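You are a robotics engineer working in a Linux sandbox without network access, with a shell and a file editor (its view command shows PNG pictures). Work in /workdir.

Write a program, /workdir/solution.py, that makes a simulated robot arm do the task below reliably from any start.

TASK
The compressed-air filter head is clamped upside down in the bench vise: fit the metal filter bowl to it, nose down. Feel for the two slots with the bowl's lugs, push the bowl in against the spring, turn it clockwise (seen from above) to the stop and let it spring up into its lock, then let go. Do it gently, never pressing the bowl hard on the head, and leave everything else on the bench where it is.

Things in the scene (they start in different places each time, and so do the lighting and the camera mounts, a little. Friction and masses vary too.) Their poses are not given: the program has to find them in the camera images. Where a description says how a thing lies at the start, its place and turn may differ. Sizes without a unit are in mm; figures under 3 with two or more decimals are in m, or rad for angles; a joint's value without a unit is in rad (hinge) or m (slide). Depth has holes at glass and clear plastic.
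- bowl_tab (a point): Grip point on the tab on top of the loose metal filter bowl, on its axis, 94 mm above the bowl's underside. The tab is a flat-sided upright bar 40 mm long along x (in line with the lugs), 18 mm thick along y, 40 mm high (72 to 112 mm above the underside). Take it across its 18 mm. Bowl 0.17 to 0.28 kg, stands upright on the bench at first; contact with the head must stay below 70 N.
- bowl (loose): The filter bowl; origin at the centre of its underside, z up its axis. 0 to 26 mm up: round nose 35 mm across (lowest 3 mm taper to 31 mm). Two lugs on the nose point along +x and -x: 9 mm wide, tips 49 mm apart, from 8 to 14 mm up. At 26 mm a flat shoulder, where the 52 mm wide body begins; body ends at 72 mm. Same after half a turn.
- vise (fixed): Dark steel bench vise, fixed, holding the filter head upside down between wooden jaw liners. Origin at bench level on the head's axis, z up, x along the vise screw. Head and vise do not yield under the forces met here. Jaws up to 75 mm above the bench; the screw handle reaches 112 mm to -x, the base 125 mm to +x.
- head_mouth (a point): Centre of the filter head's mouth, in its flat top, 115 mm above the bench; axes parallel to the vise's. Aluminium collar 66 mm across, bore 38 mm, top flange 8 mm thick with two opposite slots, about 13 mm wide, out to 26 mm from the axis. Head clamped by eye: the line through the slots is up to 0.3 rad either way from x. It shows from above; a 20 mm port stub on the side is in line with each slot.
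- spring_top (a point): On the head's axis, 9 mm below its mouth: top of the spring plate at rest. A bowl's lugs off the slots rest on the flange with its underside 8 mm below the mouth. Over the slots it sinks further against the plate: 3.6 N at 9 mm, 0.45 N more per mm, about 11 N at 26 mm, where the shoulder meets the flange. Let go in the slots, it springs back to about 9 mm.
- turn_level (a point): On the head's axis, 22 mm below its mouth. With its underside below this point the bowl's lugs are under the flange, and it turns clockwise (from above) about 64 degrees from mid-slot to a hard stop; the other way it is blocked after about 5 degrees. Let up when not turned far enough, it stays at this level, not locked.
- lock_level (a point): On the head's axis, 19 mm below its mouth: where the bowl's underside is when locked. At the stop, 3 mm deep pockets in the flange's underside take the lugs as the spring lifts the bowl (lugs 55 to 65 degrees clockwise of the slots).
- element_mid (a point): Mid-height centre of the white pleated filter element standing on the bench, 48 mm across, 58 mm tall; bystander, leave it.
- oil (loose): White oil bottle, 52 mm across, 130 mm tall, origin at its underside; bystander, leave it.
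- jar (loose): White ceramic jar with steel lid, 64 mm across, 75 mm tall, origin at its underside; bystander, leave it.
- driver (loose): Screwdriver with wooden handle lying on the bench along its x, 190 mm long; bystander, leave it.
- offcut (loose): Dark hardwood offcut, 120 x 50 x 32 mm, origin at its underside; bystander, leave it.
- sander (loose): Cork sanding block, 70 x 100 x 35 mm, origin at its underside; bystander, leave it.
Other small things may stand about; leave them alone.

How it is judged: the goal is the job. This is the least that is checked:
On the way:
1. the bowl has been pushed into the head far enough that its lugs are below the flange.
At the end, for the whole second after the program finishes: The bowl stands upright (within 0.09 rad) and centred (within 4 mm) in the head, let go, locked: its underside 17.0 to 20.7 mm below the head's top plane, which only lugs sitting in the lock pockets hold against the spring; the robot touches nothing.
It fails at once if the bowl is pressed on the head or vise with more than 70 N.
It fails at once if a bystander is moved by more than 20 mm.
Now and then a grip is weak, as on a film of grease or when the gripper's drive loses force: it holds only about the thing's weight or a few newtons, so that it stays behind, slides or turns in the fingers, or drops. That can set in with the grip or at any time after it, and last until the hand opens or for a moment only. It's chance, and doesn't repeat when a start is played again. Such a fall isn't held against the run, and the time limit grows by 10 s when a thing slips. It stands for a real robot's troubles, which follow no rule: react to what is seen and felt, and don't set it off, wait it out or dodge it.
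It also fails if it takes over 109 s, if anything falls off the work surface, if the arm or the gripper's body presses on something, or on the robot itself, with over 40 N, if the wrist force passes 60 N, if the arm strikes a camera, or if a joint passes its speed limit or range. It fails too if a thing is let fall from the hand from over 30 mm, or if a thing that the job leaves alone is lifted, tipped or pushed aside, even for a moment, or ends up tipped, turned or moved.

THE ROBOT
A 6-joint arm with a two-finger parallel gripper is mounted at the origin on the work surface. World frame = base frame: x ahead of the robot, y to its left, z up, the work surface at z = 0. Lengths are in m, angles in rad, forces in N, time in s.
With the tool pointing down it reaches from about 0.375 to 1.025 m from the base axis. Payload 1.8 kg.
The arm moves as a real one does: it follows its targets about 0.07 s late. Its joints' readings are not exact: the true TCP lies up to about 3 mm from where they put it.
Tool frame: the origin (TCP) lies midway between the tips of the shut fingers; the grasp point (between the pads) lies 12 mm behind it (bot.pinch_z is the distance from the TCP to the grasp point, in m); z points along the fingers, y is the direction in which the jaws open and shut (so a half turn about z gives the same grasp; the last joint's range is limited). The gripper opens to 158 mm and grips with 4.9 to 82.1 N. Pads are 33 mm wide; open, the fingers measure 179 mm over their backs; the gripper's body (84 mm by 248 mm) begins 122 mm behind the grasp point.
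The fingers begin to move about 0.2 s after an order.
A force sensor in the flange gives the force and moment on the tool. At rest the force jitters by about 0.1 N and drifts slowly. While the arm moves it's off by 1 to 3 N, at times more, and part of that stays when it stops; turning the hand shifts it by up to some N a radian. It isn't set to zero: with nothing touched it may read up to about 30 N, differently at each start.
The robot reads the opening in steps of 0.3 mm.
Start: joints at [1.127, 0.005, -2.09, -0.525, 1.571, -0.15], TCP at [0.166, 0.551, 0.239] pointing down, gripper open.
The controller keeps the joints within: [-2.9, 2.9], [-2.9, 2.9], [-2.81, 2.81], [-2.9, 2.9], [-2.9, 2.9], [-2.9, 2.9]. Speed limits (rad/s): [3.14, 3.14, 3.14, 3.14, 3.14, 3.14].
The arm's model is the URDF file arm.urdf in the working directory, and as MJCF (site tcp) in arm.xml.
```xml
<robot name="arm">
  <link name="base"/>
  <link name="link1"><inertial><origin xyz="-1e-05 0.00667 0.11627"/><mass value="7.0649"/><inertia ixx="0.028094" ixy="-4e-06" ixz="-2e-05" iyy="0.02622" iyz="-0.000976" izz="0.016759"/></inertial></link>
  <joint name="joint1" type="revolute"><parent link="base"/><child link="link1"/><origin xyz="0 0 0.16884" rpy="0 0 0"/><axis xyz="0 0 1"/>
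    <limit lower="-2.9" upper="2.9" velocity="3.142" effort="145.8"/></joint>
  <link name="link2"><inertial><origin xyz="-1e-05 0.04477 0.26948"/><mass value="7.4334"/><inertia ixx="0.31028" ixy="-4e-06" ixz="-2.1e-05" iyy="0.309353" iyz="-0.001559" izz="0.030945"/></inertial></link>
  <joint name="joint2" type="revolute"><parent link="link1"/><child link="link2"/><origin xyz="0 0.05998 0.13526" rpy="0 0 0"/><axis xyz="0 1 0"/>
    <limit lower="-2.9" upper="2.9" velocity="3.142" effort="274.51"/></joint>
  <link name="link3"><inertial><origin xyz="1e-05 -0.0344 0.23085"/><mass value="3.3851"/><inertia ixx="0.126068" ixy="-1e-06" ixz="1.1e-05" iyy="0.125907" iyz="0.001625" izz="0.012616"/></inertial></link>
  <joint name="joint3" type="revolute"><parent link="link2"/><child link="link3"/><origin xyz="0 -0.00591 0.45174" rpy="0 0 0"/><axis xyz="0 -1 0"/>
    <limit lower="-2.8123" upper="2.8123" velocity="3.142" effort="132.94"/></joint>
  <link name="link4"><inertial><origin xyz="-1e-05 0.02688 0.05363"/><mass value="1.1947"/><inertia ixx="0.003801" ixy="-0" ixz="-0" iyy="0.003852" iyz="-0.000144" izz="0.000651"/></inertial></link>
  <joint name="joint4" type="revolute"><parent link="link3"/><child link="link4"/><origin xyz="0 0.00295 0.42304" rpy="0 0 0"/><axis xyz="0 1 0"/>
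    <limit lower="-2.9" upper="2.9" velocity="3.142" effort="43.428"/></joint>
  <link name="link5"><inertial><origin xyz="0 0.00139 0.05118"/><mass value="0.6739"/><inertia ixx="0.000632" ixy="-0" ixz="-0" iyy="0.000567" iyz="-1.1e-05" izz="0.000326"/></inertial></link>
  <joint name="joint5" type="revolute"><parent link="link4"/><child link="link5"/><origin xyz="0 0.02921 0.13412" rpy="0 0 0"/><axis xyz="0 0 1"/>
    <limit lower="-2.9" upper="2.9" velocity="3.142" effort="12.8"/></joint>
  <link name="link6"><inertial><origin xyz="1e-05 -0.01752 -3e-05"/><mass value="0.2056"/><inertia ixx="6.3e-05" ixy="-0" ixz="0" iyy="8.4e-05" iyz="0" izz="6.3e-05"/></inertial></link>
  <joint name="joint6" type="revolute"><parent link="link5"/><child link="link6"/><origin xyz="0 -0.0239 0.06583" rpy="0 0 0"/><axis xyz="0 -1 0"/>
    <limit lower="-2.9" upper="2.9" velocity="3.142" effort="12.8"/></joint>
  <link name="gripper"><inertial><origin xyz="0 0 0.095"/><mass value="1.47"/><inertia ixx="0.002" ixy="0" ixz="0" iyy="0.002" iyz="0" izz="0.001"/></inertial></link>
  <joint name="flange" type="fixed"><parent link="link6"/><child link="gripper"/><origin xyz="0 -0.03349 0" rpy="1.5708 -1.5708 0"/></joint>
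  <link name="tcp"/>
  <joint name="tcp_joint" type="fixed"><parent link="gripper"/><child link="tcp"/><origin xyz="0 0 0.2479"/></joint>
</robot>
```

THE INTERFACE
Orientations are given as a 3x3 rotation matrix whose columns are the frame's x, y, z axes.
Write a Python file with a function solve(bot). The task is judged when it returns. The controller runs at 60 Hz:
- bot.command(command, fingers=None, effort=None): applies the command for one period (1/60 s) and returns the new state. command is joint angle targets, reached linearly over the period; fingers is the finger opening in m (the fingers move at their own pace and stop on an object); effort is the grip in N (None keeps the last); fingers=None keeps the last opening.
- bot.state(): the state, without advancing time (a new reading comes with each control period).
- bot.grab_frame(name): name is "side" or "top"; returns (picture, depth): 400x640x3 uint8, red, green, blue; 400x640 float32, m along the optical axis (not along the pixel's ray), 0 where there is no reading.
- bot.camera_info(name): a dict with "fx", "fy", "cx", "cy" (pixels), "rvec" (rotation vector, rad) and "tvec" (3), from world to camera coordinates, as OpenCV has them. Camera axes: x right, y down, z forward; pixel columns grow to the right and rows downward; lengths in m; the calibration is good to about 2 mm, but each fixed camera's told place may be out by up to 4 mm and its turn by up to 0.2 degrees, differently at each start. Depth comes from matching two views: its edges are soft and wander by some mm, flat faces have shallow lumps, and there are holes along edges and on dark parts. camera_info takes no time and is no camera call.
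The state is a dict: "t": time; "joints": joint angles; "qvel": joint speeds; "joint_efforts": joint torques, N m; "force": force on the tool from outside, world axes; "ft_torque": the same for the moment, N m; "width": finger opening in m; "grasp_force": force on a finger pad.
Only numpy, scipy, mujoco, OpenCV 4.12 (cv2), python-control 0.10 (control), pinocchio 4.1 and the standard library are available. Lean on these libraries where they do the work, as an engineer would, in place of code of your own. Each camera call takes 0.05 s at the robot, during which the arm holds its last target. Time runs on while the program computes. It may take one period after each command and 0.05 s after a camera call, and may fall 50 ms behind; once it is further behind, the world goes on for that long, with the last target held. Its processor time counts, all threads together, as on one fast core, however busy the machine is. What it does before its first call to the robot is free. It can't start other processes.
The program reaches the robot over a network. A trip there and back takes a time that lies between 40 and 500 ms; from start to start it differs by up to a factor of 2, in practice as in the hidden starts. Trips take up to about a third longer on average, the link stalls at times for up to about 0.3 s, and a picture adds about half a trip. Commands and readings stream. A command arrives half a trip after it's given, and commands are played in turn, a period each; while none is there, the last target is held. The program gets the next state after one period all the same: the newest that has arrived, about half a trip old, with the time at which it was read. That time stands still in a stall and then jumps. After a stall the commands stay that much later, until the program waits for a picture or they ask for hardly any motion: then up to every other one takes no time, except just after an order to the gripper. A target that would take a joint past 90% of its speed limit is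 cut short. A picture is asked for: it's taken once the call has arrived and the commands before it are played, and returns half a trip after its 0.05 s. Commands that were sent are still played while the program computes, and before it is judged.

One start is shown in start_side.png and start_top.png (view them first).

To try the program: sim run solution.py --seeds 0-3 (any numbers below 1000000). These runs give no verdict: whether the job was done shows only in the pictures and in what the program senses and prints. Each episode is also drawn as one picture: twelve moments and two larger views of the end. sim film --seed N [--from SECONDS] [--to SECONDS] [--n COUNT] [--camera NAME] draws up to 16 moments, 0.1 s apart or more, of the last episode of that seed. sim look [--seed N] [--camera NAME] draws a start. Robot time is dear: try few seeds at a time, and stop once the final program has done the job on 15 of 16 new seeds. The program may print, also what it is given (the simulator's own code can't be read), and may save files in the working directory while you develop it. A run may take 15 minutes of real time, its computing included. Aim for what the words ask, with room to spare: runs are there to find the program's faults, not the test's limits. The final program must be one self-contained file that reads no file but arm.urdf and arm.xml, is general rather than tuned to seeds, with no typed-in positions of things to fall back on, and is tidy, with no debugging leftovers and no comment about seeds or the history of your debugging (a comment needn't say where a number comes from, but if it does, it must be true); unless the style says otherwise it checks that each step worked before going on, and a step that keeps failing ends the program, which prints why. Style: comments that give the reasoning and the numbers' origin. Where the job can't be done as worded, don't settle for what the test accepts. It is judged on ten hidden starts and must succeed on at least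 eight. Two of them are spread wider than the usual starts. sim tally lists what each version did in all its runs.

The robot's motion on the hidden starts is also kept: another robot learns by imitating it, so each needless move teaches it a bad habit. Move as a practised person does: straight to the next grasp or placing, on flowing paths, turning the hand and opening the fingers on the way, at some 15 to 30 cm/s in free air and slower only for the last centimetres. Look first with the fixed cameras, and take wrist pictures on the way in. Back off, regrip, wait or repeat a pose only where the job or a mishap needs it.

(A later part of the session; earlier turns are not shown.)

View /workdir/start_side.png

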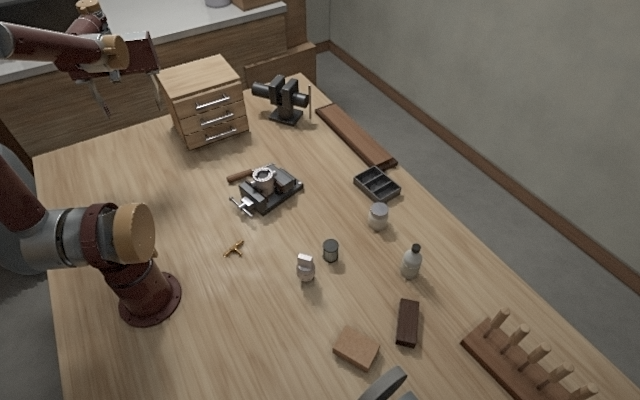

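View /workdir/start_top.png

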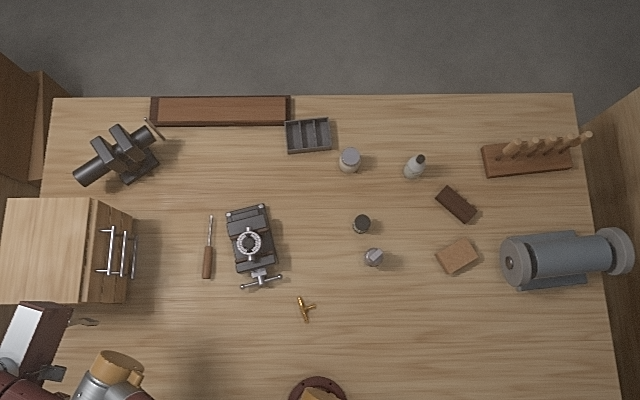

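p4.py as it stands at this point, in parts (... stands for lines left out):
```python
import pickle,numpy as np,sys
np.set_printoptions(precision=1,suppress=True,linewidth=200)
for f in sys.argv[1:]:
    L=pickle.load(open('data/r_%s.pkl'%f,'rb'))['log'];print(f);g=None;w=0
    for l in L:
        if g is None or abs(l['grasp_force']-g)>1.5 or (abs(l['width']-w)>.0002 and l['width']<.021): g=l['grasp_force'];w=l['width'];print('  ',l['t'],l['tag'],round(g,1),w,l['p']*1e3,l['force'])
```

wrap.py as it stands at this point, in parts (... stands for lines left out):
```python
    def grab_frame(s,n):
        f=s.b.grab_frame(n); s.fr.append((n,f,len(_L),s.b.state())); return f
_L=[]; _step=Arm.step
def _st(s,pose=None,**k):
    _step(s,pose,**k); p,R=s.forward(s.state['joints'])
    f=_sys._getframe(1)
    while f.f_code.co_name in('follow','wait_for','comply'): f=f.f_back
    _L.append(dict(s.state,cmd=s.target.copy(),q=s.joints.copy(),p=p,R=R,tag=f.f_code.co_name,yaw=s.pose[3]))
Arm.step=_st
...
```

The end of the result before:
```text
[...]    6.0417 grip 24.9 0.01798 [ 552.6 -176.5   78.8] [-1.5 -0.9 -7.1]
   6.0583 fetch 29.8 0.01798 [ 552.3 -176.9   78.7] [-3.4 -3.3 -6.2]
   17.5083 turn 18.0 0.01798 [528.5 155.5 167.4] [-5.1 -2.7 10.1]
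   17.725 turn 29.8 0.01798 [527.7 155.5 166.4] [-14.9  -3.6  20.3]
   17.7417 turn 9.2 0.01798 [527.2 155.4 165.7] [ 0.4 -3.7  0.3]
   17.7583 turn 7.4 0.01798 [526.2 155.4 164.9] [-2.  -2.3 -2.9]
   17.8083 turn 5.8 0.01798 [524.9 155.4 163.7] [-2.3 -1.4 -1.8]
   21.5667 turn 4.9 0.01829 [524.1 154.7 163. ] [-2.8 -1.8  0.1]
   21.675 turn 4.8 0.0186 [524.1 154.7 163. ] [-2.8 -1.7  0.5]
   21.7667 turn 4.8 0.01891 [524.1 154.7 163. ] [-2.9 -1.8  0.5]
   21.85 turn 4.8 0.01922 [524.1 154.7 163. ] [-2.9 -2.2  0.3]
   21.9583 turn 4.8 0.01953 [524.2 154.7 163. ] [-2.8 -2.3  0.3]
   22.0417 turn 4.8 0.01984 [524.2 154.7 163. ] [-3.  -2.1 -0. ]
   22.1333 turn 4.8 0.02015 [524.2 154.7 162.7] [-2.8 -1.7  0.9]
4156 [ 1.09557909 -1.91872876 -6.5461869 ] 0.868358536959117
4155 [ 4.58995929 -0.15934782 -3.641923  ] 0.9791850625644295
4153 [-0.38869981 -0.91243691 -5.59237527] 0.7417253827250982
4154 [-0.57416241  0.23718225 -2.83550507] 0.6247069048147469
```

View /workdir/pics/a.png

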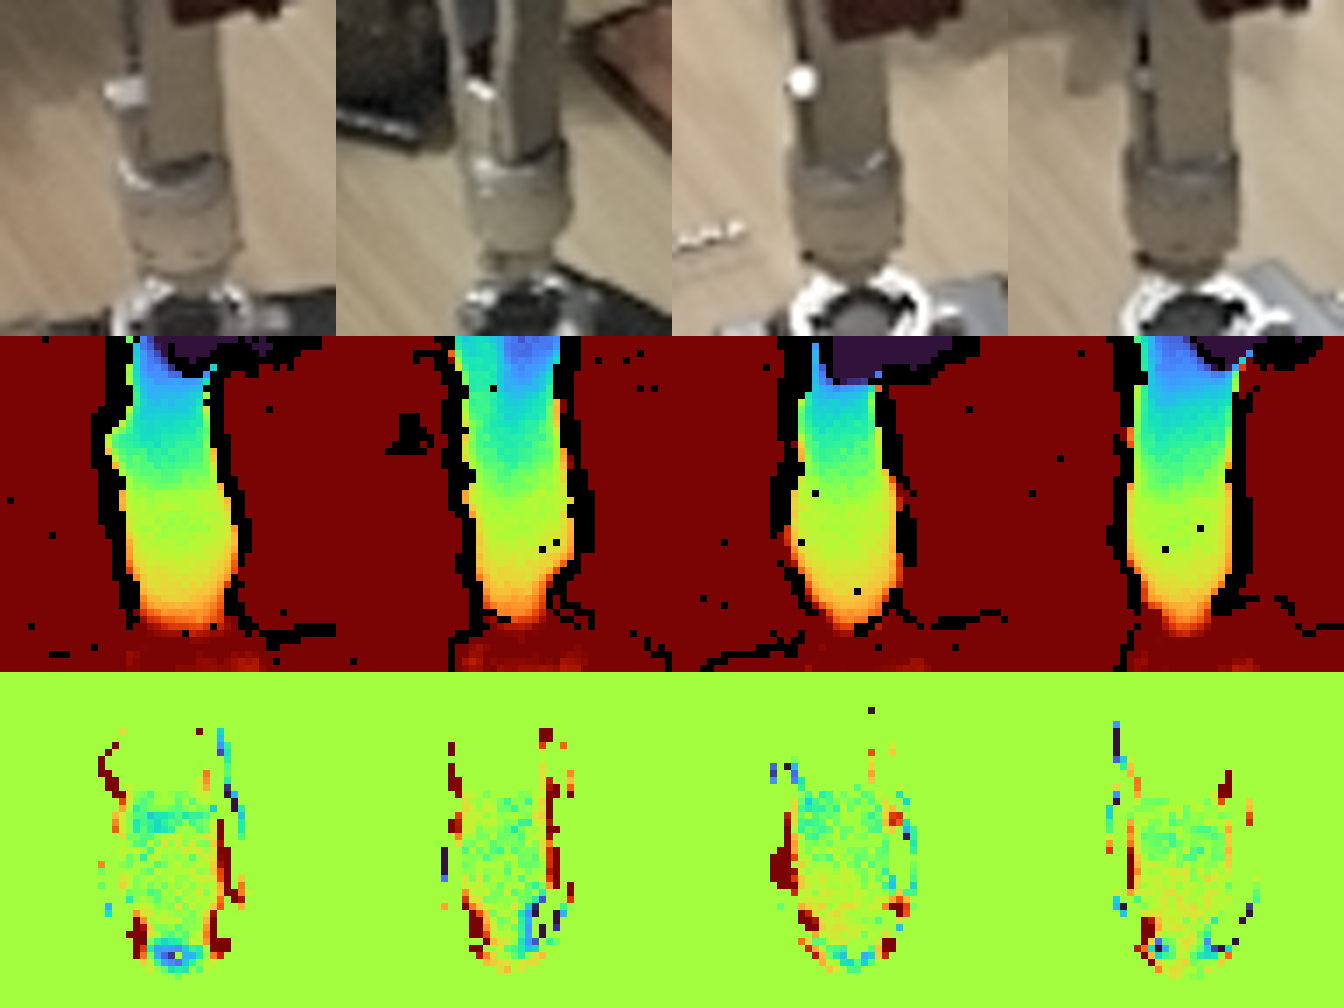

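```bash
cd /workdir; cat > p6.py <<'E'
from p5 import *
import importlib
from scipy.spatial.transform import Rotation
np.set_printoptions(precision=1,suppress=True,linewidth=200)
src=open('solution.py').read()
src=src.replace("cylinder(origin, rays, BODY_R, SHOULDER_Z, BODY_TOP),","cylinder(origin, rays, BODY_R, SHOULDER_Z, BODY_TOP),box(origin,rays,(-.0245,-.0045,.008),(.0245,.0045,.014)),")
O=[pickle.load(open('data/r_%s.pkl'%f,'rb')) for f in (4156,4155,4153,4154)]
for ss,sr,th in[(1.1,9,.019),(1.3,.1,.019),(1.3,.1,.015),(1.3,.06,.015),(1.6,.06,.015),(1.6,.04,.015),(1.3,.06,.012)]:
    s=src.replace("cv2.GaussianBlur(np.where(np.isfinite(drawn), drawn, behind), (0, 0), 2 * blur)","cv2.bilateralFilter(np.where(np.isfinite(drawn), drawn, behind).astype(np.float32),13,%g,%g).astype(float)"%(sr,2*ss)).replace("-0.019, TIP_Z), (0.0165, 0.019","-%g, TIP_Z), (0.0165, %g"%(th,th))
    M=type(sys)('M');exec(s,M.__dict__);print(ss,sr,th)
    for o in O:
        j=M.Job(B(o));j.side.grab();l=o['log'][o['fr'][2][2]];z=l['p'][2]-.078;turn=M.rot_z(l['yaw']);h=j.head_from_side
        fit,c=M.fit_solid(j.side,M.held_bowl_solid,lambda p:(p,turn),[[*h,z]],[.001]*3,l['p'][2]+.015)
        f2,c2=M.fit_solid(j.side,M.held_bowl_solid,lambda p:(np.r_[p,z],turn),[h],[.001]*2,l['p'][2]+.015)
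        f3,c3=M.fit_solid(j.side,M.held_bowl_solid,lambda p:(p[:3],turn@Rotation.from_rotvec([0,p[3],0]).as_matrix()),[[*fit,0]],[.001]*3+[.03],l['p'][2]+.015)
        print('  ',(fit-[*h,z])*1e3,round(c,2),(f2-h)*1e3,round(c2,2),(f3-[*h,z,0])*[1e3,1e3,1e3,57],round(c3,2),h*1e3)
E
python3 p6.py
```

View /workdir/pics/film_12_0.png

```text
1.1 9 0.019
   [ 1.6 -1.  -5.8] 0.72 [ 0.7 -3.3] 0.87 [ 2.5 -1.3 -5.5 -1.2] 0.66 [498.  129.2]
   [ 3.1 -0.5 -3.4] 0.89 [ 2.5 -1.5] 0.95 [ 2.5  0.3 -4.   0.8] 0.85 [638.  217.7]
   [ 0.3 -0.2 -4.6] 0.65 [-0.9 -2.6] 0.71 [ 0.  -0.1 -4.6  0.4] 0.64 [522.  151.8]
   [-0.3  0.5 -1.6] 0.56 [-0.6 -0.3] 0.56 [-0.3  0.5 -1.6  0. ] 0.56 [545.5 145.3]
1.3 0.1 0.019
   [ 3.1 -0.3 -5.7] 0.62 [ 2.6 -3.2] 0.78 [ 3.1 -0.3 -5.7  0. ] 0.62 [497.8 129. ]
   [ 1.2  2.5 -3.2] 0.77 [0.7 1.6] 0.85 [ 1.2  2.5 -3.2  0. ] 0.77 [638.5 216. ]
   [-0.  -0.1 -5. ] 0.93 [-1.  -0.2] 1.05 [-0.  -0.  -5.  -0.5] 0.9 [521.8 152.8]
   [ 0.1  1.  -3.8] 0.74 [-0.3 -0. ] 0.8 [ 0.1  1.  -3.8  0. ] 0.74 [545.5 145.5]
1.3 0.1 0.015
   [ 1.9 -0.7 -5. ] 0.66 [ 3.  -4.3] 0.82 [ 1.9 -0.7 -5.  -0. ] 0.66 [497.8 129. ]
   [-0.  0. -0.] 0.92 [-0.  0.] 0.92 [-0.  0. -0.  0.] 0.92 [638.5 216. ]
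   [ 0.4 -0.4 -5.7] 0.9 [-1.3 -1.6] 0.97 [ 0.4 -0.4 -5.7  0. ] 0.9 [521.8 152.8]
   [ 0.8 -0.4 -0.8] 0.76 [-0.2 -0.4] 0.81 [ 0.8 -0.4 -0.8  0. ] 0.76 [545.5 145.5]
1.3 0.06 0.015
   [ 2.1 -0.5 -3.8] 0.68 [ 1.9 -1.6] 0.77 [ 2.1 -0.5 -3.8  0. ] 0.68 [497.2 128.4]
   [-0.  0. -0.] 1.08 [-0.  0.] 1.08 [-0.  0. -0.  0.] 1.08 [637.7 215. ]
   [-1.  -1.  -3.4] 0.92 [-2.2 -1.4] 1.04 [-1.  -1.  -3.4 -0.1] 0.91 [521.4 152.6]
   [-0.6  0.2 -0.9] 0.84 [ 0.1 -0.5] 0.79 [ 0.6 -0.2 -1.1 -0.3] 0.77 [546.3 145.4]
1.6 0.06 0.015
   [ 1.5 -0.6 -4.1] 0.68 [ 1.2 -1.3] 0.77 [ 1.5 -0.6 -4.1  0. ] 0.68 [497.6 128.5]
   [-0.   0.1 -0. ] 1.1 [-0.  0.] 1.1 [-0.   0.1 -0.   0. ] 1.1 [637.5 214.9]
   [ 0.3 -1.6 -4. ] 0.96 [-2.3 -1.5] 1.05 [ 0.3 -1.  -3.8 -0.6] 0.92 [521.4 152.7]
   [-0.1 -0.3 -0.7] 0.79 [-0.  -0.1] 0.82 [-0.3 -0.3 -1.   0.8] 0.76 [546.3 145.3]
1.6 0.04 0.015
   [ 1.8  0.2 -4.6] 0.73 [ 1.7 -0.9] 0.8 [ 1.8  0.2 -4.6  0. ] 0.73 [497.2 128.2]
   [-0.  0. -0.] 1.0 [-0.  0.] 1.0 [-0.  0. -0.  0.] 1.0 [638.4 215.9]
   [ 0.4 -1.6 -3.8] 0.97 [ 0.1 -2.7] 1.04 [ 0.4 -1.6 -3.8 -0. ] 0.96 [521.5 153.3]
   [-0.1 -0.2 -0.4] 0.82 [-0.2 -0.4] 0.78 [-0.1 -0.2 -0.5 -0. ] 0.82 [546.7 145.7]
1.3 0.06 0.012
   [ 1.9 -0.7 -3.8] 0.71 [ 3.3 -2.4] 0.75 [ 1.9 -0.7 -3.8  0. ] 0.71 [497.2 128.4]
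   [ 2.9  3.6 -3.6] 0.97 [2.  2.3] 1.02 [ 2.6  3.6 -4.1  0.4] 0.95 [637.7 215. ]
   [-0.6 -1.3 -3. ] 0.96 [-2.5 -1.7] 1.06 [-0.6 -1.3 -3.   0. ] 0.96 [521.4 152.6]
   [-0.9 -0.1 -0.4] 0.87 [-0.1 -0.6] 0.83 [-0.9 -0.1 -0.4  0. ] 0.87 [546.3 145.4]
```

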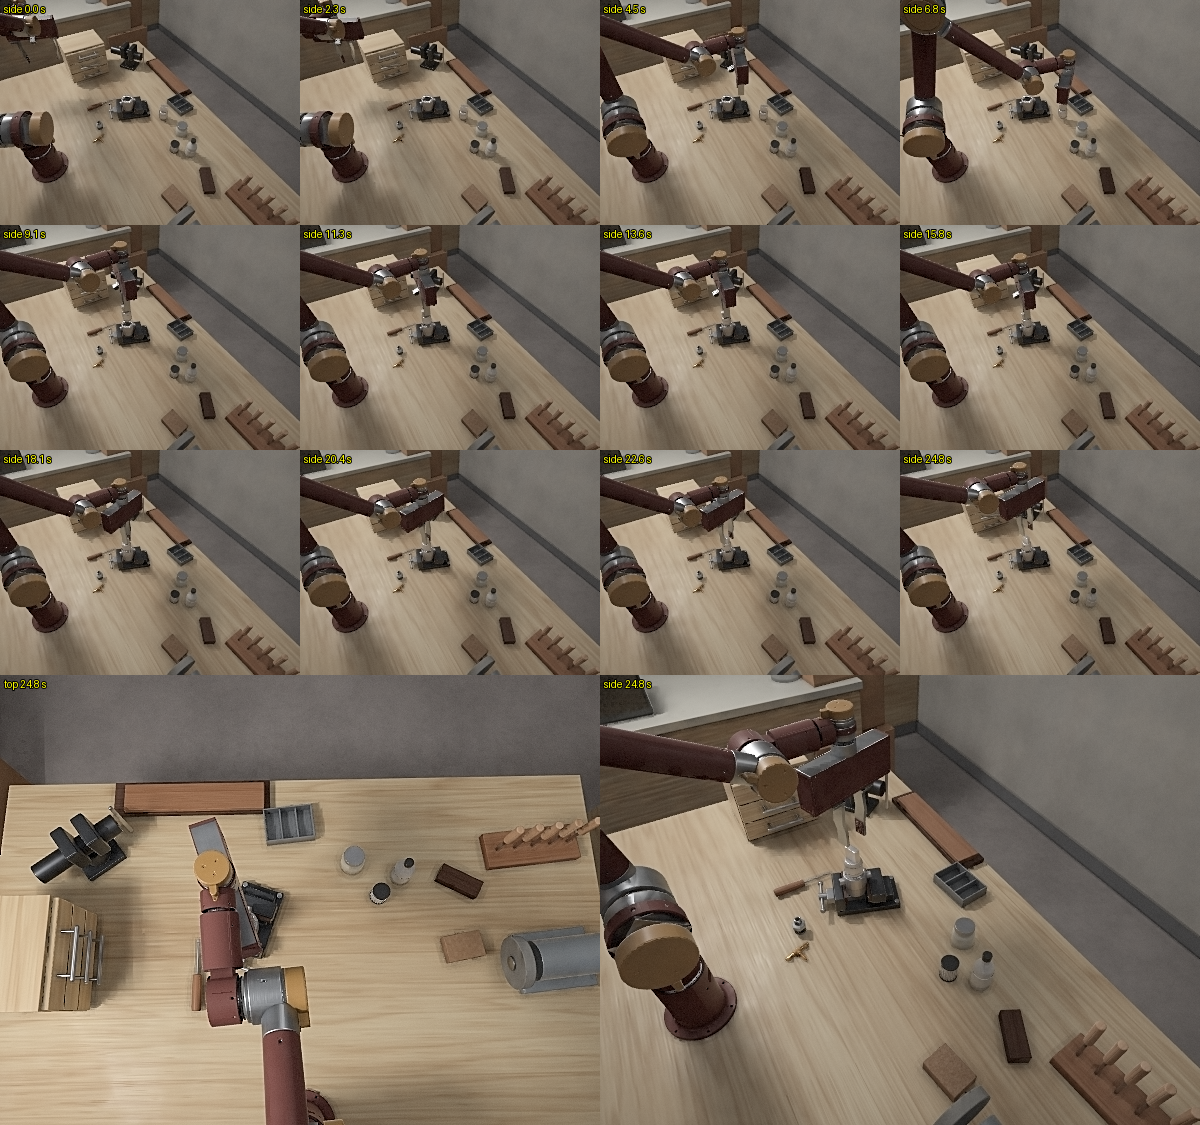

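```bash
cd /workdir; python3 - <<'E'
s=open('solution.py').read()
head=s[:s.index("# ---------------------------------------------------------------------------- moving")]
head=head.replace("import os\n","")
head=head.replace('''head takes out the camera, arm and grip offsets. Entering, turning and locking go by feel.
''','''head takes out the camera, arm and grip offsets. Entering, turning and locking go by feel.
A weak grip is taken again; a dropped bowl is looked for, stood up if need be, and fetched anew.
''')
head=head.replace("UP = np.array([0.0, 0.0, 1.0])\n","")
head=head.replace('''LUG_DEPTH, PLATE_DEPTH, LOCK_DEPTH, TURN_DEPTH, SEAT_DEPTH = 0.008, 0.009, 0.019, 0.022, 0.026
''','''LUG_DEPTH, PLATE_DEPTH, LOCK_DEPTH, TURN_DEPTH, SEAT_DEPTH = 0.008, 0.009, 0.019, 0.022, 0.026
PRELOAD, SPRING_RATE, SEAT_FORCE = 3.6, 450.0, 11.3     # N, N/m, N at SEAT_DEPTH
''')
head=head.replace('''TURN_GRIP = 18.0        # 33 mm pads yield at about 0.6 N m, which caps the load on the stop
''','''FIRM_GRIP = 60.0        # for when the grip is felt to weaken in the air
TURN_GRIP = 15.0        # the 33 mm pads then yield at about 0.5 N m, which caps the load on the stop
''')
head=head.replace("TRIES = 4\n","TRIES = 4\nPOOR_FIT = 1.2          # mean misfit to a depth picture; true matches measured 0.25 to 0.95\n")
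head=head.replace('''class Lost(Failed):
    """The bowl is not in the fingers."""
''','''class Lost(Failed):
    """The bowl has to be found and picked up again."""


class Slipped(Failed):
    """The bowl is in the head but has not followed the hand."""
''')
head=head.replace('''def nearest_half_turn''','''def rot_y(angle):
    c, s = np.cos(angle), np.sin(angle)
    return np.array([[c, 0, s], [0, 1.0, 0], [-s, 0, c]])


def nearest_half_turn''')
head=head.replace('''def spring_force(depth):
    return 3.6 + 450 * (depth - PLATE_DEPTH) if depth > PLATE_DEPTH else 0.0


''','')
head=head.replace('''                              cylinder(origin, rays, BODY_R, SHOULDER_Z, BODY_TOP),
''','''                              box(origin, rays, (-0.0245, -0.0045, 0.008), (0.0245, 0.0045, 0.014)),
                              cylinder(origin, rays, BODY_R, SHOULDER_Z, BODY_TOP),
''')
head=head.rstrip()+'''


def fit_lying(camera, middle):
    """(x, y, z of the body's middle, heading and pitch of the tab end, roll) of a toppled bowl."""
    def pose_of(p):
        axes = rot_z(p[3]) @ rot_y(np.pi / 2 - p[4]) @ rot_z(p[5])
        return p[:3] - axes[:, 2] * BODY_MIDDLE, axes

    guesses = [[*middle, heading, 0, roll] for heading in np.arange(16) * np.pi / 8 for roll in (0, np.pi / 2)]
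    steps = [0.001] * 3 + [0.04, 0.04, 0.15]
    fit, _ = fit_solid(camera, bowl_solid, pose_of, guesses, steps, rounds=1)
    # Nose and tab look much alike at 3 mm a pixel, so both ways round are fitted in full.
    ends = [[np.r_[fit[:3], fit[3] + flip, 0, roll] for roll in np.arange(4) * np.pi / 4] for flip in (0, np.pi)]
    return min((fit_solid(camera, bowl_solid, pose_of, g, steps) for g in ends), key=lambda r: r[1])


'''
head=head.replace("TAB_LENGTH, TAB_THICKNESS","BODY_MIDDLE = (SHOULDER_Z + BODY_TOP) / 2\nTAB_LENGTH, TAB_THICKNESS",1)
tail='''# ---------------------------------------------------------------------------- moving

def pose(xy, z, yaw, lean=0.0):
    """TCP place, yaw of the tool, and its lean from straight down about the jaws' axis."""
    return np.array([xy[0], xy[1], z, yaw, lean])


def tool_axes(p):
    return rot_z(p[3]) @ rot_y(p[4]) @ np.diag([1.0, -1.0, -1.0])


def raised(p, z):
    return pose(p, z, p[3], p[4])


class Arm:
    """Streams poses and keeps the readings. `target` is the last pose sent, `pose` the last one read."""

    def __init__(self, bot):
        self.bot = bot
        self.model = mujoco.MjModel.from_xml_path("arm.xml")
        self.data = mujoco.MjData(self.model)
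        self.state = bot.state()
        self.joints = np.array(self.state["joints"])
        place, axes = self.forward(self.joints)
        self.target = self.pose = pose(place, place[2], np.arctan2(axes[1, 0], axes[0, 0]))
        self.sent, self.wrenches, self.stale, self.order = [self.target] * LAG, [], 0, {}

    def forward(self, joints):
        self.data.qpos[:] = joints
        mujoco.mj_kinematics(self.model, self.data)
        site = self.data.site("tcp")
        return site.xpos.copy(), site.xmat.reshape(3, 3).copy()

    def inverse(self, goal, joints):
        wanted, jacobian = tool_axes(goal), np.zeros((6, 6))
        for _ in range(20):
            place, axes = self.forward(joints)
            error = np.r_[goal[:3] - place, cv2.Rodrigues(wanted @ axes.T)[0].ravel()]
            if abs(error).max() < 2e-5 and abs(joints).max() < 2.8:
                return joints
            mujoco.mj_comPos(self.model, self.data)
            mujoco.mj_jacSite(self.model, self.data, jacobian[:3], jacobian[3:], self.data.site("tcp").id)
            joints = joints + shortened(np.linalg.solve(jacobian, error), 0.5)
        raise Failed(f"the pose {goal.round(3)} is out of reach")

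    def joints_after(self, start, end, joints):
        """The joints on getting from start to end, or None if a joint's range does not allow it."""
        try:
            for p in ground_plan(start, end, 8):
                joints = self.inverse(p, joints)
        except Failed:
            return None
        return joints

    def bones(self, joints):
        """Points along the links, from the base to the TCP."""
        tcp = self.forward(joints)[0]
        ends = np.vstack([self.data.xpos, tcp])
        return np.linspace(ends[:-1], ends[1:], 8, axis=1)

    def gripper(self, **order):
        """Sent along with the next command."""
        self.order.update(order)

    def step(self, goal=None):
        if goal is not None:
            self.joints, self.target = self.inverse(goal, self.joints), goal
        before, self.state = self.state["t"], self.bot.command(self.joints, **self.order)
        self.order = {}
        self.stale = self.stale + 1 if self.state["t"] == before else 0
        self.sent.append(self.target)
        self.wrenches.append(np.r_[self.state["force"], self.state["ft_torque"]])
        place, axes = self.forward(self.state["joints"])
        self.pose = pose(place, place[2], nearest_half_turn(np.arctan2(axes[1, 0], axes[0, 0]), self.pose[3]))

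    def stalled(self):
        return self.stale > 5

    def wrench(self, periods=4):
        return np.mean(self.wrenches[-periods:], axis=0)

    def wait(self, seconds, until=lambda: False):
        for _ in range(round(seconds / DT)):
            self.step()
            if until():
                return True
        return False

    def follow(self, path, give_up=lambda: False, **pace):
        """Run along a path. If give_up() comes true, brake on the path and return False."""
        poses = timed(path, **pace)
        for index, p in enumerate(poses):
            self.step(p)
            if give_up():
                for late in np.cumsum(np.linspace(1, 0, 18)):
                    self.step(np.array([np.interp(index + late, np.arange(len(poses)), c) for c in poses.T]))
                return False
        return True

    def move(self, goal, **pace):
        self.follow(np.array([self.target, goal]), **pace)


def timed(path, speed=0.28, acceleration=0.7):
    """One pose per period along a path: rest to rest, slower in bends, without jerks."""
    weights = np.array([1, 1, 1, 0.17, 0.3])    # metres that take as long as a radian of yaw or lean
    way = np.r_[0, np.cumsum(np.linalg.norm(np.diff(path * weights, axis=0), axis=1))]
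    if way[-1] < 1e-5:
        return path[-1:]
    s = np.linspace(0, way[-1], 200)
    path = np.stack([np.interp(s, way, c) for c in path.T], 1)
    bend = np.linalg.norm(np.gradient(np.gradient(path * weights, s, axis=0), s, axis=0), axis=1)
    v = np.minimum(speed, np.sqrt(1.5 * acceleration / (ndimage.uniform_filter1d(bend, 7) + 1e-6)))
    v[[0, -1]] = 0
    v = np.sqrt((v ** 2 + 2 * acceleration * abs(s[:, None] - s)).min(1))
    t = np.r_[0, np.cumsum(2 * np.diff(s) / (v[1:] + v[:-1]))]
    # Averaging over 0.2 s also cancels the arm's ringing, measured at about 5 Hz.
    ticks = np.arange(-0.1, t[-1] + 0.1 + DT, DT)
    poses = np.stack([np.interp(ticks, t, c) for c in path.T], 1)
    return ndimage.uniform_filter1d(poses, 12, axis=0, mode="nearest")


def ground_plan(start, end, count):
    """The straight way, bulged outward where it would come near the arm's inner reach (0.375 m)."""
    u = np.linspace(0, 1, count)[:, None]
    progress = 3 * u ** 2 - 2 * u ** 3
    plan = start + progress * (end - start)
    middle = (start[:2] + end[:2]) / 2
    inner = min(0.45, np.linalg.norm(start[:2]), np.linalg.norm(end[:2]))
    plan[:, :2] += 4 * progress * (1 - progress) * middle * max(0, inner / np.linalg.norm(middle) - 1)
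    return plan


def highest_near(things, places, radius):
    """Height of the tallest of the things within radius of each place (0 for bare bench)."""
    near = spatial.KDTree(things[:, :2]).query_ball_point(places[:, :2], radius)
    return np.array([things[i, 2].max(initial=0) for i in near])


def arc(start, end, things, hang=0.0, rise=0.0, drop=0.0):
    """The shortest arc (up, over, down) that keeps what hangs below the TCP clear of the things.

    rise and drop are the least straight vertical stretches at the two ends.
    """
    plan = ground_plan(start, end, 60)
    u = np.linspace(0, 1, len(plan))
    # 55 mm is the bowl or the open fingers with 20 mm to spare; 25 mm is left as headroom.
    floor = highest_near(things, plan, 0.055) + hang + 0.025
    under_way = np.minimum(*(np.linalg.norm(plan[:, :2] - p[:2], axis=1) for p in (start, end))) > 0.003
    bow = min(0.06, np.linalg.norm(end[:2] - start[:2]) / 3)
    options = []
    for more_up, more_down in itertools.product(np.arange(0, 0.2, 0.015), repeat=2):
        z0, z1 = start[2] + rise + more_up, end[2] + drop + more_down
        lift = max(bow, (z1 - z0) * 0.8) if rise + more_up > 0 else 0.0
        path = plan.copy()                      # its height is a cubic Bezier curve
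        path[:, 2] = ((1 - u) ** 3 * z0 + 3 * u * (1 - u) ** 2 * (z0 + lift)
                      + 3 * u ** 2 * (1 - u) * (z1 + max(bow, (z0 - z1) * 0.8)) + u ** 3 * z1)
        if np.all((path[:, 2] >= floor)[under_way]):
            options.append(np.vstack([start, path, end]))
    if not options:
        raise Failed("there is no clear way over the things on the bench")
    return min(options, key=lambda p: np.linalg.norm(np.diff(p[:, :3], axis=0), axis=1).sum())


# ---------------------------------------------------------------------------- the job

class Job:
    def __init__(self, bot):
        self.arm, self.pinch = Arm(bot), bot.pinch_z
        self.lookout = self.arm.target          # here the arm hides nothing from either camera
        self.top, self.side = Camera(bot, "top"), Camera(bot, "side")
        spots = tall_spots(self.top)
        if not spots:
            raise Failed("the head is not to be seen")
        from_top, self.slots = find_head(self.top, spots)
        self.head_from_side, _ = fit_solid(
            self.side, head_solid, lambda p: (np.r_[p, MOUTH_Z], np.eye(3)), [from_top], [0.001, 0.001])
        # The cameras' errors are independent; the top one looks nearly straight down and counts more.
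        self.head = 0.6 * from_top + 0.4 * self.head_from_side
        self.find_standing([s for s in spots if np.linalg.norm(s - from_top) > 0.06])
        seen = self.top.points()
        seen = seen[self.above_bench(seen)]
        self.things = seen[np.linalg.norm(seen[:, :2] - self.bowl[:2], axis=1) > 0.04]
        self.hang = TIP_Z                       # the bowl's underside below the TCP
        self.weakened = False                   # the pad force has dipped since the last grip
        self.tare = np.zeros(6)

    def run(self):
        for tries_left in reversed(range(TRIES)):
            try:
                self.fetch()
                self.enter()
                self.lock()
                break
            except Lost as mishap:
                if not tries_left:
                    raise
                print(f"{mishap}: looking for it")
                self.find_again()
        self.release()
        self.arm.move(raised(self.arm.target, self.arm.target[2] + 0.06))

    # ---- finding the bowl

    def above_bench(self, points):
        """Which points stand clear of the bench and are not the robot's own."""
        chosen = (points[:, 2] > 0.015) & (np.hypot(points[:, 0], points[:, 1]) > 0.2)
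        high = chosen & (points[:, 2] > self.arm.pose[2] - 0.08)
        # The widest part, the gripper's body, reaches 0.13 m from its axis.
        robot = spatial.KDTree(self.arm.bones(self.arm.state["joints"]).reshape(-1, 3))
        chosen[high] = robot.query(points[high], distance_upper_bound=0.2)[0] > 0.15
        return chosen

    def find_standing(self, spots, z=0.0):
        """Take the spot that looks most like a standing bowl to both cameras."""
        found = []
        for spot in spots:
            fit, misfit = fit_standing(self.top, spot, z)
            other, other_misfit = fit_standing(self.side, fit[:2], z)
            other[2] = nearest_half_turn(other[2], fit[2])
            if other_misfit > POOR_FIT or np.any(abs(other - fit) > [0.015, 0.015, 0.5]):
                other, other_misfit = fit, POOR_FIT     # hidden from the side, or not a bowl
            if misfit < POOR_FIT:
                found.append((misfit + other_misfit, 0.6 * fit + 0.4 * other, other))
        if not found:
            raise Failed("no standing bowl is to be seen")
        _, self.bowl, from_side = min(found, key=lambda f: f[0])
        self.bowl_z, self.side_offset = z, self.bowl[:2] - from_side[:2]

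    def glance(self, xy):
        """Whether the side camera, from where the arm is now, shows the bowl standing near xy."""
        self.side.grab()
        fit, misfit = fit_standing(self.side, xy - self.side_offset)
        if misfit > 0.75 or np.linalg.norm(fit[:2] - xy) > 0.025:
            return False
        self.bowl, self.bowl_z = fit + np.r_[self.side_offset, 0], 0.0
        return True

    def find_again(self):
        """After a loss: most often the bowl has stayed behind, otherwise it is what is new on the bench."""
        arm, expected = self.arm, self.bowl[:2]
        arm.gripper(fingers=OPENING)
        for _ in range(TRIES):
            if self.glance(expected):
                return
            self.release()
            arm.follow(arc(arm.target, self.lookout, self.things, rise=max(0, 0.26 - arm.target[2])))
            arm.wait(0.15)
            self.top.grab()
            self.side.grab()
            arm.step()
            new = self.newcomer()
            height = np.percentile(new[:, 2], 90)
            xy = new[new[:, 2] > height - 0.012, :2].mean(0)
            if np.linalg.norm(xy - self.head) < 0.025 and height > MOUTH_Z + 0.08:
                return self.find_standing([xy], MOUTH_Z - LUG_DEPTH)
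            if abs(height - TAB_TOP) < 0.008 and fit_standing(self.top, xy)[1] < POOR_FIT:
                return self.find_standing([xy])
            print("the bowl has toppled: standing it up")
            fit, misfit = fit_lying(self.top, np.r_[new[:, :2].mean(0), height - BODY_R])
            if misfit > POOR_FIT:
                raise Failed("the way the bowl lies cannot be made out")
            expected = self.stand_up(fit)
        raise Failed("the bowl does not stay standing")

    def newcomer(self):
        """Points of the largest thing in the top picture that was not there at first."""
        cloud = self.top.cloud()
        new = (self.top.depth > 0) & (cloud[..., 2] > 0.025) & (np.linalg.norm(cloud[..., :2], axis=-1) < 1.0)
        new[new] = self.above_bench(cloud[new])
        new[new] = cloud[new][:, 2] > highest_near(self.things, cloud[new], 0.006) + 0.012
        labels, _ = ndimage.label(ndimage.binary_opening(new, iterations=1))
        sizes = np.bincount(labels.ravel(), minlength=2)[1:]
        if sizes.max() < 80:                    # the whole bowl covers 250 pixels or more
            raise Failed("the bowl is nowhere to be seen")
        return cloud[labels == 1 + sizes.argmax()]

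    def has_room(self, goal, joints, opening):
        """Whether the leaning hand and the wrist can come straight down to goal without touching."""
        axes = tool_axes(goal)
        fingers = goal[:3] + np.array([[0, side * (opening / 2 + 0.004), -back] for side in (-1, 1)
                                       for back in (0.012, 0.04, 0.07, 0.1)]) @ axes.T
        body = goal[:3] + np.array([[0, y, -0.18] for y in np.linspace(-0.09, 0.09, 5)]) @ axes.T
        wrist = self.arm.bones(joints)[3:6].reshape(-1, 3)
        return all(np.all(balls[:, 2] - below > highest_near(self.things, balls, radius))
                   for balls, radius, below in ((fingers, 0.018, 0.012), (body, 0.06, 0.065), (wrist, 0.075, 0.075)))

    def plan_stand_up(self, lying, opening):
        """Poses to take a lying bowl round its body and to set it upright on a free spot.

        The quarter turn is shared: the hand leans over the tab end first, and the other way after.
        """
        arm, heading, pitch = self.arm, lying[3], lying[4]
        offsets = np.array(list(itertools.product(np.arange(-0.24, 0.25, 0.04), repeat=2)))
        spots = lying[:2] + offsets[np.argsort(np.linalg.norm(offsets, axis=1))]
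        spots = spots[(highest_near(self.things, spots, 0.08) == 0) & (abs(np.linalg.norm(spots, axis=1) - 0.56) < 0.14)]

        def holding_at(middle, yaw, lean):
            return np.r_[middle + self.pinch * tool_axes(np.r_[middle, yaw, lean])[:, 2], yaw, lean]

        nearest = nearest_half_turn(heading, arm.target[3])
        for lean, yaw in itertools.product(np.radians([45, 35, 25, 55]), nearest + np.pi * np.array([0, -1, 1])):
            sense = np.sign(np.cos(yaw - heading))
            take = holding_at(lying[:3] + [0, 0, 0.003], yaw, sense * lean)     # 3 mm high: tips off the bench
            joints = arm.joints_after(arm.target, take, arm.joints)
            if joints is None or not self.has_room(take, joints, opening):
                continue
            for spot, swing in itertools.product(spots[:10], (0, -0.8, 0.8, -1.6, 1.6, -2.4, 2.4)):
                put = holding_at(np.r_[spot, BODY_MIDDLE], yaw + swing, sense * (lean + pitch - np.pi / 2))
                after = arm.joints_after(take, put, joints)
                if after is not None and self.has_room(put, after, opening):
                    return take, put, spot
        raise Failed("the bowl lies where the hand has no room to stand it up")

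    def stand_up(self, lying):
        """Returns the spot where the bowl should now stand."""
        arm, opening, high = self.arm, 2 * BODY_R + 0.022, 0.2     # 0.2 m clears the 130 mm bottle
        take, put, spot = self.plan_stand_up(lying, opening)
        arm.gripper(fingers=opening)
        arm.follow(arc(arm.target, take, self.things, drop=high - take[2]))
        arm.gripper(fingers=0.0, effort=FIRM_GRIP)
        arm.wait(2.5, lambda: arm.state["grasp_force"] > CARRY_GRIP)

        def dropped():
            return arm.state["width"] < 2 * BODY_R - 0.008

        above = raised(put, put[2] + 0.008)
        if not dropped() and arm.follow(arc(take, above, self.things, 0.06, high - take[2], high - above[2]), dropped):
            arm.wait(0.5)
            weight = arm.wrench(10)[2]
            while arm.wrench()[2] < weight + 3 and arm.target[2] > put[2] - 0.012:
                arm.step(raised(arm.target, arm.target[2] - 0.005 * DT * (not arm.stalled())))
        self.release(opening)
        arm.move(raised(arm.target, max(arm.target[2], high)))
        arm.move(pose(arm.target, high + 0.04, arm.target[3]))
        return spot

    # ---- taking and carrying it

    def holding(self):
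        return self.arm.state["width"] > TAB_THICKNESS - 0.004

    def check_holding(self):
        if not self.holding():
            raise Lost("the bowl has slipped out of the fingers")

    def release(self, opening=OPENING):
        self.arm.gripper(fingers=opening)
        if not self.arm.wait(2.5, lambda: self.arm.state["width"] > opening - 0.008):
            raise Failed("the fingers do not open")

    def grip(self):
        """Close on the tab. A grip that feels weak or askew is opened and taken again."""
        arm = self.arm

        def closed():
            return arm.state["width"] < TAB_THICKNESS + 0.0015

        for _ in range(TRIES):
            arm.gripper(fingers=0.0, effort=CARRY_GRIP)
            arm.wait(2.5, closed)
            firm = arm.wait(0.45, lambda: arm.state["grasp_force"] > 0.9 * CARRY_GRIP)
            if not self.holding():
                raise Lost("the fingers have missed the bowl")
            if firm and closed():
                self.weakened = False
                return
            print("the grip is weak or askew: gripping again")
            self.release(TAB_THICKNESS + 0.016)
        raise Failed("the tab cannot be gripped")

    def choose_yaws(self):
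        """Tool yaws for the tab and the slots: least turning that keeps the last joint in its range."""
        arm = self.arm

        def last_joint(xy, yaw):                # with the tool down, joint 6 = joint 1 - yaw + a constant
            swing = np.arctan2(xy[1], xy[0]) - np.arctan2(arm.target[1], arm.target[0])
            return arm.joints[5] + swing - (yaw - arm.target[3])

        options = []
        for first, second in itertools.product((-np.pi, 0, np.pi), repeat=2):
            pick = nearest_half_turn(self.bowl[2], arm.target[3]) + first
            enter = nearest_half_turn(self.slots, pick) + second
            needed = [last_joint(self.bowl, pick), last_joint(self.head, enter + 0.4),
                      last_joint(self.head, enter - STOP_ANGLE - 0.4)]
            if max(np.abs(needed)) < 2.7:
                options.append((abs(pick - arm.target[3]) + abs(enter - pick), pick, enter))
        return min(options)[1:]

    def fetch(self):
        """Take the bowl by its tab and bring it over the head, lugs in line with the slots."""
        arm = self.arm
        pick, self.slots = self.choose_yaws()
        tab = pose(self.bowl, self.bowl_z + TIP_Z, pick)
        arm.gripper(fingers=OPENING)
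        arm.follow(arc(arm.target, tab, self.things, drop=TAB_TOP - TIP_Z + 0.012))
        self.grip()

        def lost():
            if not self.weakened and arm.state["grasp_force"] < 0.85 * CARRY_GRIP:
                print("the grip weakens: squeezing harder")
                self.weakened = True
                arm.gripper(effort=FIRM_GRIP)
            return not self.holding()

        hover = pose(self.head, MOUTH_Z + HOVER + TIP_Z, self.slots)
        arm.follow(arc(tab, hover, self.things, TIP_Z, rise=0.03), lost)
        self.check_holding()

    def sight(self):
        """From one picture of bowl and head: where the TCP puts the nose just over the bore."""
        arm = self.arm
        arm.wait(0.15)                          # the arm trails its targets by 0.07 s
        self.side.grab()
        arm.step()
        self.check_holding()
        self.hang, z = TIP_Z, arm.pose[2] - TIP_Z
        guesses = [[*self.head_from_side, z - slid] for slid in np.arange(0, HOVER, 0.006)]
        fit, misfit = fit_solid(self.side, held_bowl_solid, lambda p: (p, rot_z(arm.target[3])),
                                guesses, [0.001] * 3, below=arm.pose[2] + 0.015)
        if misfit > POOR_FIT:
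            print("the held bowl is not seen well: going by the first pictures")
            return pose(arm.target, MOUTH_Z + TIP_Z + 0.02, self.slots)
        slid = max(0.0, z - fit[2])             # good to about 5 mm, so small values need the pads' word too
        if slid > (0.003 if self.weakened else 0.008):
            print(f"the bowl has slid about {1000 * slid:.0f} mm in the fingers")
            self.hang += slid
        # This picture has about half the error of the first estimate, hence 4/5 of the weight.
        xy = 0.2 * arm.target[:2] + 0.8 * (arm.pose[:2] + self.head_from_side - fit[:2])
        return pose(xy, MOUTH_Z + TIP_Z + slid + 0.003, self.slots)

    # ---- fitting it, by feel

    def depth(self, p=None):
        return MOUTH_Z + self.hang - (self.arm.pose if p is None else p)[2]

    def upthrust(self):
        return self.arm.wrench()[2] - self.tare[2]

    def twist(self):
        return self.arm.wrench()[5] - self.tare[5]

    def comply(self, sink=0.0, turn=0.0):
        """One period of sinking and turning at the given speeds while giving way sideways."""
        arm = self.arm
        self.check_holding()
        if arm.stalled():                       # no moves in contact without fresh readings
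            return arm.step()
        # The side force is taken from the moment, which is far steadier than the force reading.
        w = arm.wrench() - self.tare
        side = np.array([-w[4], w[3]]) / LEVER
        side -= shortened(side, 0.7)            # below 0.7 N it may be drift
        # The hand was measured to give about 1 mm per 2 N. Moves still on their way count as
        # made, which keeps the loop steady in spite of the delay.
        owed = side / 2000 - (arm.target[:2] - arm.sent[-LAG][:2])
        shift = shortened(owed / 0.2, 0.008) if owed @ side > 0 else np.zeros(2)
        arm.step(arm.target + np.r_[shift, -sink, turn, 0] * DT)

    def sink_in(self):
        """Sink until the spring has given way (True: the lugs are in the slots) or something blocks."""
        loaded_from = moved_to = self.depth()
        blocked = 0
        for _ in range(round(15 / DT)):
            depth = self.depth()
            if self.upthrust() < 2:
                loaded_from = depth
            travel = depth - loaded_from
            if travel > 0.009 and depth > PLATE_DEPTH + 0.007:
                return True
            # Slow wherever rim, lugs or shoulder may touch: the hand is about 6 N/mm stiff and
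            # the reading comes 0.5 s late, so 5 mm/s overshoots by 15 N.
            ordered = self.depth(self.arm.target)
            clear = travel > 0.0025 and depth > PLATE_DEPTH + 0.002 and ordered < min(loaded_from + 0.013, TURN_DEPTH)
            excess = self.upthrust() - PRELOAD - SPRING_RATE * max(travel, 0)
            self.comply(sink=(0.012 if clear else 0.005) * np.clip((5 - excess) / 3, -0.6, 1))
            if depth > moved_to + 0.0005:
                blocked, moved_to = 0, depth
            blocked += excess > 2.5 and not self.arm.stalled()
            if blocked > 1.2 / DT:
                return False
        raise Failed("the bowl does not sink")

    def enter(self):
        """Bring the nose into the bore and the lugs into the slots."""
        arm = self.arm
        above = self.sight()
        # Where the bore may be, narrowed down by each touch on the rim.
        cells = above[:2] + np.array(list(itertools.product(np.arange(-0.012, 0.0121, 0.001), repeat=2)))
        belief = np.exp(-0.5 * (np.linalg.norm(cells - above[:2], axis=1) / 0.004) ** 2)
        for _ in range(2 * TRIES):
            arm.move(above, acceleration=0.3)
            self.tare = arm.wrench(12)
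            if self.sink_in():
                return
            if self.depth() > LUG_DEPTH - 0.003 and self.feel_for_slots() and self.sink_in():
                return
            print("the bowl rests on the rim: moving over")
            # The nose bears on its side away from the bore, 15 mm from its axis, which shows
            # in the part of the moment that the side force does not explain.
            w = arm.wrench(30) - self.tare
            bearing = (np.array([-w[4], w[3]]) - LEVER * w[:2]) / max(w[2], 5)
            offsets = cells - arm.pose[:2]
            apart = np.linalg.norm(offsets, axis=1) + 1e-9
            belief *= np.exp(-1.5 * offsets @ shortened(bearing / 0.015, 1) / apart)
            belief[apart < CAPTURE - 0.0005] *= 0.05
            caught = spatial.distance.cdist(cells, cells) < CAPTURE - 0.0005
            above = pose(cells[np.argmax(caught @ belief)], max(above[2], arm.pose[2] + 0.004), self.slots)
            arm.move(raised(arm.target, above[2]))
        raise Failed("the bowl does not find its way into the head")

    def feel_for_slots(self):
        """With the lugs resting on the flange, turn to and fro, ever wider, until they drop."""
        print("the lugs rest on the flange: feeling for the slots")
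        arm, start = self.arm, self.depth()
        for offset in (-0.1, 0.1, -0.3, 0.3):   # a slot leaves a lug 5 degrees of play each way
            way = np.sign(offset)
            while (self.slots + offset - arm.target[3]) * way > 0 and self.twist() * way > -0.3:
                self.comply(sink=0.005 * np.clip((9 - self.upthrust()) / 5, -0.6, 1), turn=0.12 * way)
                if self.depth() > start + 0.002:
                    self.slots = arm.pose[3]
                    arm.move(pose(arm.target, arm.target[2], self.slots))
                    return True
        return False

    def seat(self):
        """Push on until the shoulder touches the flange, which is sure to be below the turning level."""
        start = self.depth()
        while self.upthrust() < SEAT_FORCE + 3:
            self.comply(sink=0.004)
            # There is room for the spring's travel and for the tab to slide to the fingertips.
            if self.depth(self.arm.target) > max(start, SEAT_DEPTH) + self.hang - BODY_TOP + 0.012:
                raise Lost("the bowl meets no seat")

    def turn(self):
        """Turn clockwise to the stop, the shoulder lightly on the flange. Returns the seat's depth."""
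        arm, rate, deepest = self.arm, 0.0, self.depth()
        arm.gripper(effort=TURN_GRIP)
        while True:
            # Brisk up to 5 degrees short of the stop. The hand twists by 1 degree per 0.2 N m,
            # so at 0.06 rad/s the late reading lets the torque overshoot by about 0.35 N m.
            left = STOP_ANGLE - np.radians(5) - (self.slots - arm.target[3])
            rate = min(np.clip(4 * left, 0.06, 0.55), rate + 2 * DT)
            self.comply(sink=np.clip(0.0008 * (SEAT_FORCE + 2 - self.upthrust()), -0.004, 0.001), turn=-rate)
            deepest, turned = max(deepest, self.depth()), self.slots - arm.pose[3]
            if arm.state["grasp_force"] < 0.6 * TURN_GRIP or arm.state["width"] > TAB_THICKNESS + 0.002:
                raise Slipped("the grip gives way")
            if self.twist() > 0.25 and turned > STOP_ANGLE - np.radians(6):
                return deepest
            if self.twist() > 0.4:
                raise Slipped(f"the bowl sticks after {np.degrees(turned):.0f} degrees")
            if turned > STOP_ANGLE + np.radians(14):
                raise Lost("the bowl meets no stop")

    def let_rise(self, seat):
        """Ease off the stop and follow the spring up until the lugs carry its load."""
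        arm = self.arm
        eased, start = arm.pose[3] + np.radians(1), arm.target[2]
        while self.upthrust() > 3:
            # The joints' friction takes up about 4 mm before the hand follows, the rise is 7 mm.
            ordered = arm.target[2] - start
            self.comply(sink=-0.012 if ordered < 0.008 else -0.004, turn=np.clip(8 * (eased - arm.target[3]), 0, 0.3))
            if ordered > 0.025:
                raise Lost("the lugs do not hold the bowl down")
        risen = seat - self.depth()
        if risen < SEAT_DEPTH - (LOCK_DEPTH + TURN_DEPTH) / 2:
            raise Slipped(f"the bowl has risen only {1000 * risen:.1f} mm")
        print(f"stop at {np.degrees(self.slots - eased) + 1:.0f} degrees, risen {1000 * risen:.1f} mm into the lock")

    def lock(self):
        arm = self.arm
        for tries_left in reversed(range(TRIES)):
            try:
                self.seat()
                return self.let_rise(self.turn())
            except Slipped as mishap:
                if not tries_left:
                    raise
                print(f"{mishap}: gripping again")
            # Opened only a little, the fingertips keep the bowl from springing out of the slots.
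            # The hand turns back to the tab, whose lag shows in how far it has pried the pads apart.
            lag = (arm.state["width"] - TAB_THICKNESS) / 0.033
            arm.move(pose(arm.target, arm.target[2], min(arm.pose[3] + lag + 0.02, self.slots)))
            self.release(TAB_THICKNESS + 0.016)
            self.grip()


def solve(bot):
    try:
        Job(bot).run()
        print("the bowl is locked in the head")
    except Failed as reason:
        print("stopped:", reason)
'''
open('solution.py','w').write(head+tail)
w=open('wrap.py').read()
w=w.replace("def _st(s,pose=None,**k):\n    _step(s,pose,**k)","def _st(s,pose=None):\n    _pre(s); _step(s,pose)").replace("('follow','wait_for','comply')","('follow','wait','comply','move')").replace("#HOOK","def _pre(s): pass\n#HOOK")
open('wrap.py','w').write(w)
E
cat > mk.sh <<'E'
cat solution.py wrap.py $1 > dev.py
E
cat > touch.py <<'E'
# dev only: after the job, touch the tab's top with shut fingers to measure the lock depth
_run=Job.run
def run(s):
    _run(s); a=s.arm
    zs=min(l['p'][2] for l in _L if l['tag']=='turn')
    a.gripper(fingers=0.0,effort=10); a.wait(.8); a.move(raised(a.target,MOUTH_Z-.019+.112+.006)); a.wait(.7); f=a.wrench(12)[2]
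    while a.wrench()[2]<f+2.5 and a.target[2]>.199: a.step(raised(a.target,a.target[2]-.003*DT))
    print('TOUCH depth %.1f; seat tcp depth %.1f'%((MOUTH_Z+.112-a.pose[2])*1e3,(MOUTH_Z+TIP_Z-zs)*1e3))
    a.move(raised(a.target,.24))
Job.run=run
E
sh mk.sh touch.py; sim run dev.py --seeds 4-9
```

```text
seed 4: ran (32.5 s, 0.78 s of it while the program computed)
  peaks (forces smoothed over 0.04 s; joint_speed as a share of its limit): {'wrist_N': 19.95, 'joint_speed': 0.51}
  printed:
    23.5 stop at 64 degrees, risen 7.1 mm into the lock
    30.1 TOUCH depth 19.6; seat tcp depth 25.4
    30.8 the bowl is locked in the head
    30.8 /workdir/data/r_6493.pkl
seed 5: ran (31.22 s, 0.76 s of it while the program computed)
  peaks (forces smoothed over 0.04 s; joint_speed as a share of its limit): {'wrist_N': 19.85, 'joint_speed': 0.33}
  printed:
    22.6 stop at 63 degrees, risen 6.8 mm into the lock
    29.0 TOUCH depth 19.6; seat tcp depth 25.4
    29.6 the bowl is locked in the head
    29.6 /workdir/data/r_6497.pkl
seed 6: ran (39.76 s, 0.89 s of it while the program computed)
  peaks (forces smoothed over 0.04 s; joint_speed as a share of its limit): {'wrist_N': 16.93, 'joint_speed': 0.22}
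  printed:
    10.8 the held bowl is not seen well: going by the first pictures
    31.0 stop at 66 degrees, risen 7.1 mm into the lock
    37.5 TOUCH depth 19.5; seat tcp depth 32.6
    38.1 the bowl is locked in the head
    38.1 /workdir/data/r_6499.pkl
seed 7: ran (34.82 s, 0.78 s of it while the program computed)
  peaks (forces smoothed over 0.04 s; joint_speed as a share of its limit): {'wrist_N': 26.09, 'joint_speed': 0.2}
  printed:
    25.6 stop at 65 degrees, risen 6.8 mm into the lock
    32.4 TOUCH depth 19.6; seat tcp depth 25.6
    33.1 the bowl is locked in the head
    33.1 /workdir/data/r_6495.pkl
seed 8: ran (43.62 s, 0.81 s of it while the program computed)
  peaks (forces smoothed over 0.04 s; joint_speed as a share of its limit): {'wrist_N': 18.6, 'joint_speed': 0.2}
  printed:
    9.0 the held bowl is not seen well: going by the first pictures
    16.1 the bowl rests on the rim: moving over
    34.5 stop at 64 degrees, risen 7.1 mm into the lock
    41.2 TOUCH depth 19.5; seat tcp depth 25.6
    41.9 the bowl is locked in the head
    41.9 /workdir/data/r_6889.pkl
seed 9: ran (30.86 s, 0.7 s of it while the program computed)
  peaks (forces smoothed over 0.04 s; joint_speed as a share of its limit): {'wrist_N': 18.71, 'joint_speed': 0.2}
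  printed:
    22.2 stop at 64 degrees, risen 7.1 mm into the lock
    28.6 TOUCH depth 19.6; seat tcp depth 25.5
    29.3 the bowl is locked in the head
    29.3 /workdir/data/r_6935.pkl
seed 4 drawn, picture: /workdir/pics/film_18_4.png
seed 5 drawn, picture: /workdir/pics/film_18_5.png
seed 6 drawn, picture: /workdir/pics/film_18_6.png
seed 7 drawn, picture: /workdir/pics/film_18_7.png
seed 8 drawn, picture: /workdir/pics/film_18_8.png
seed 9 drawn, picture: /workdir/pics/film_18_9.png
6 run
```

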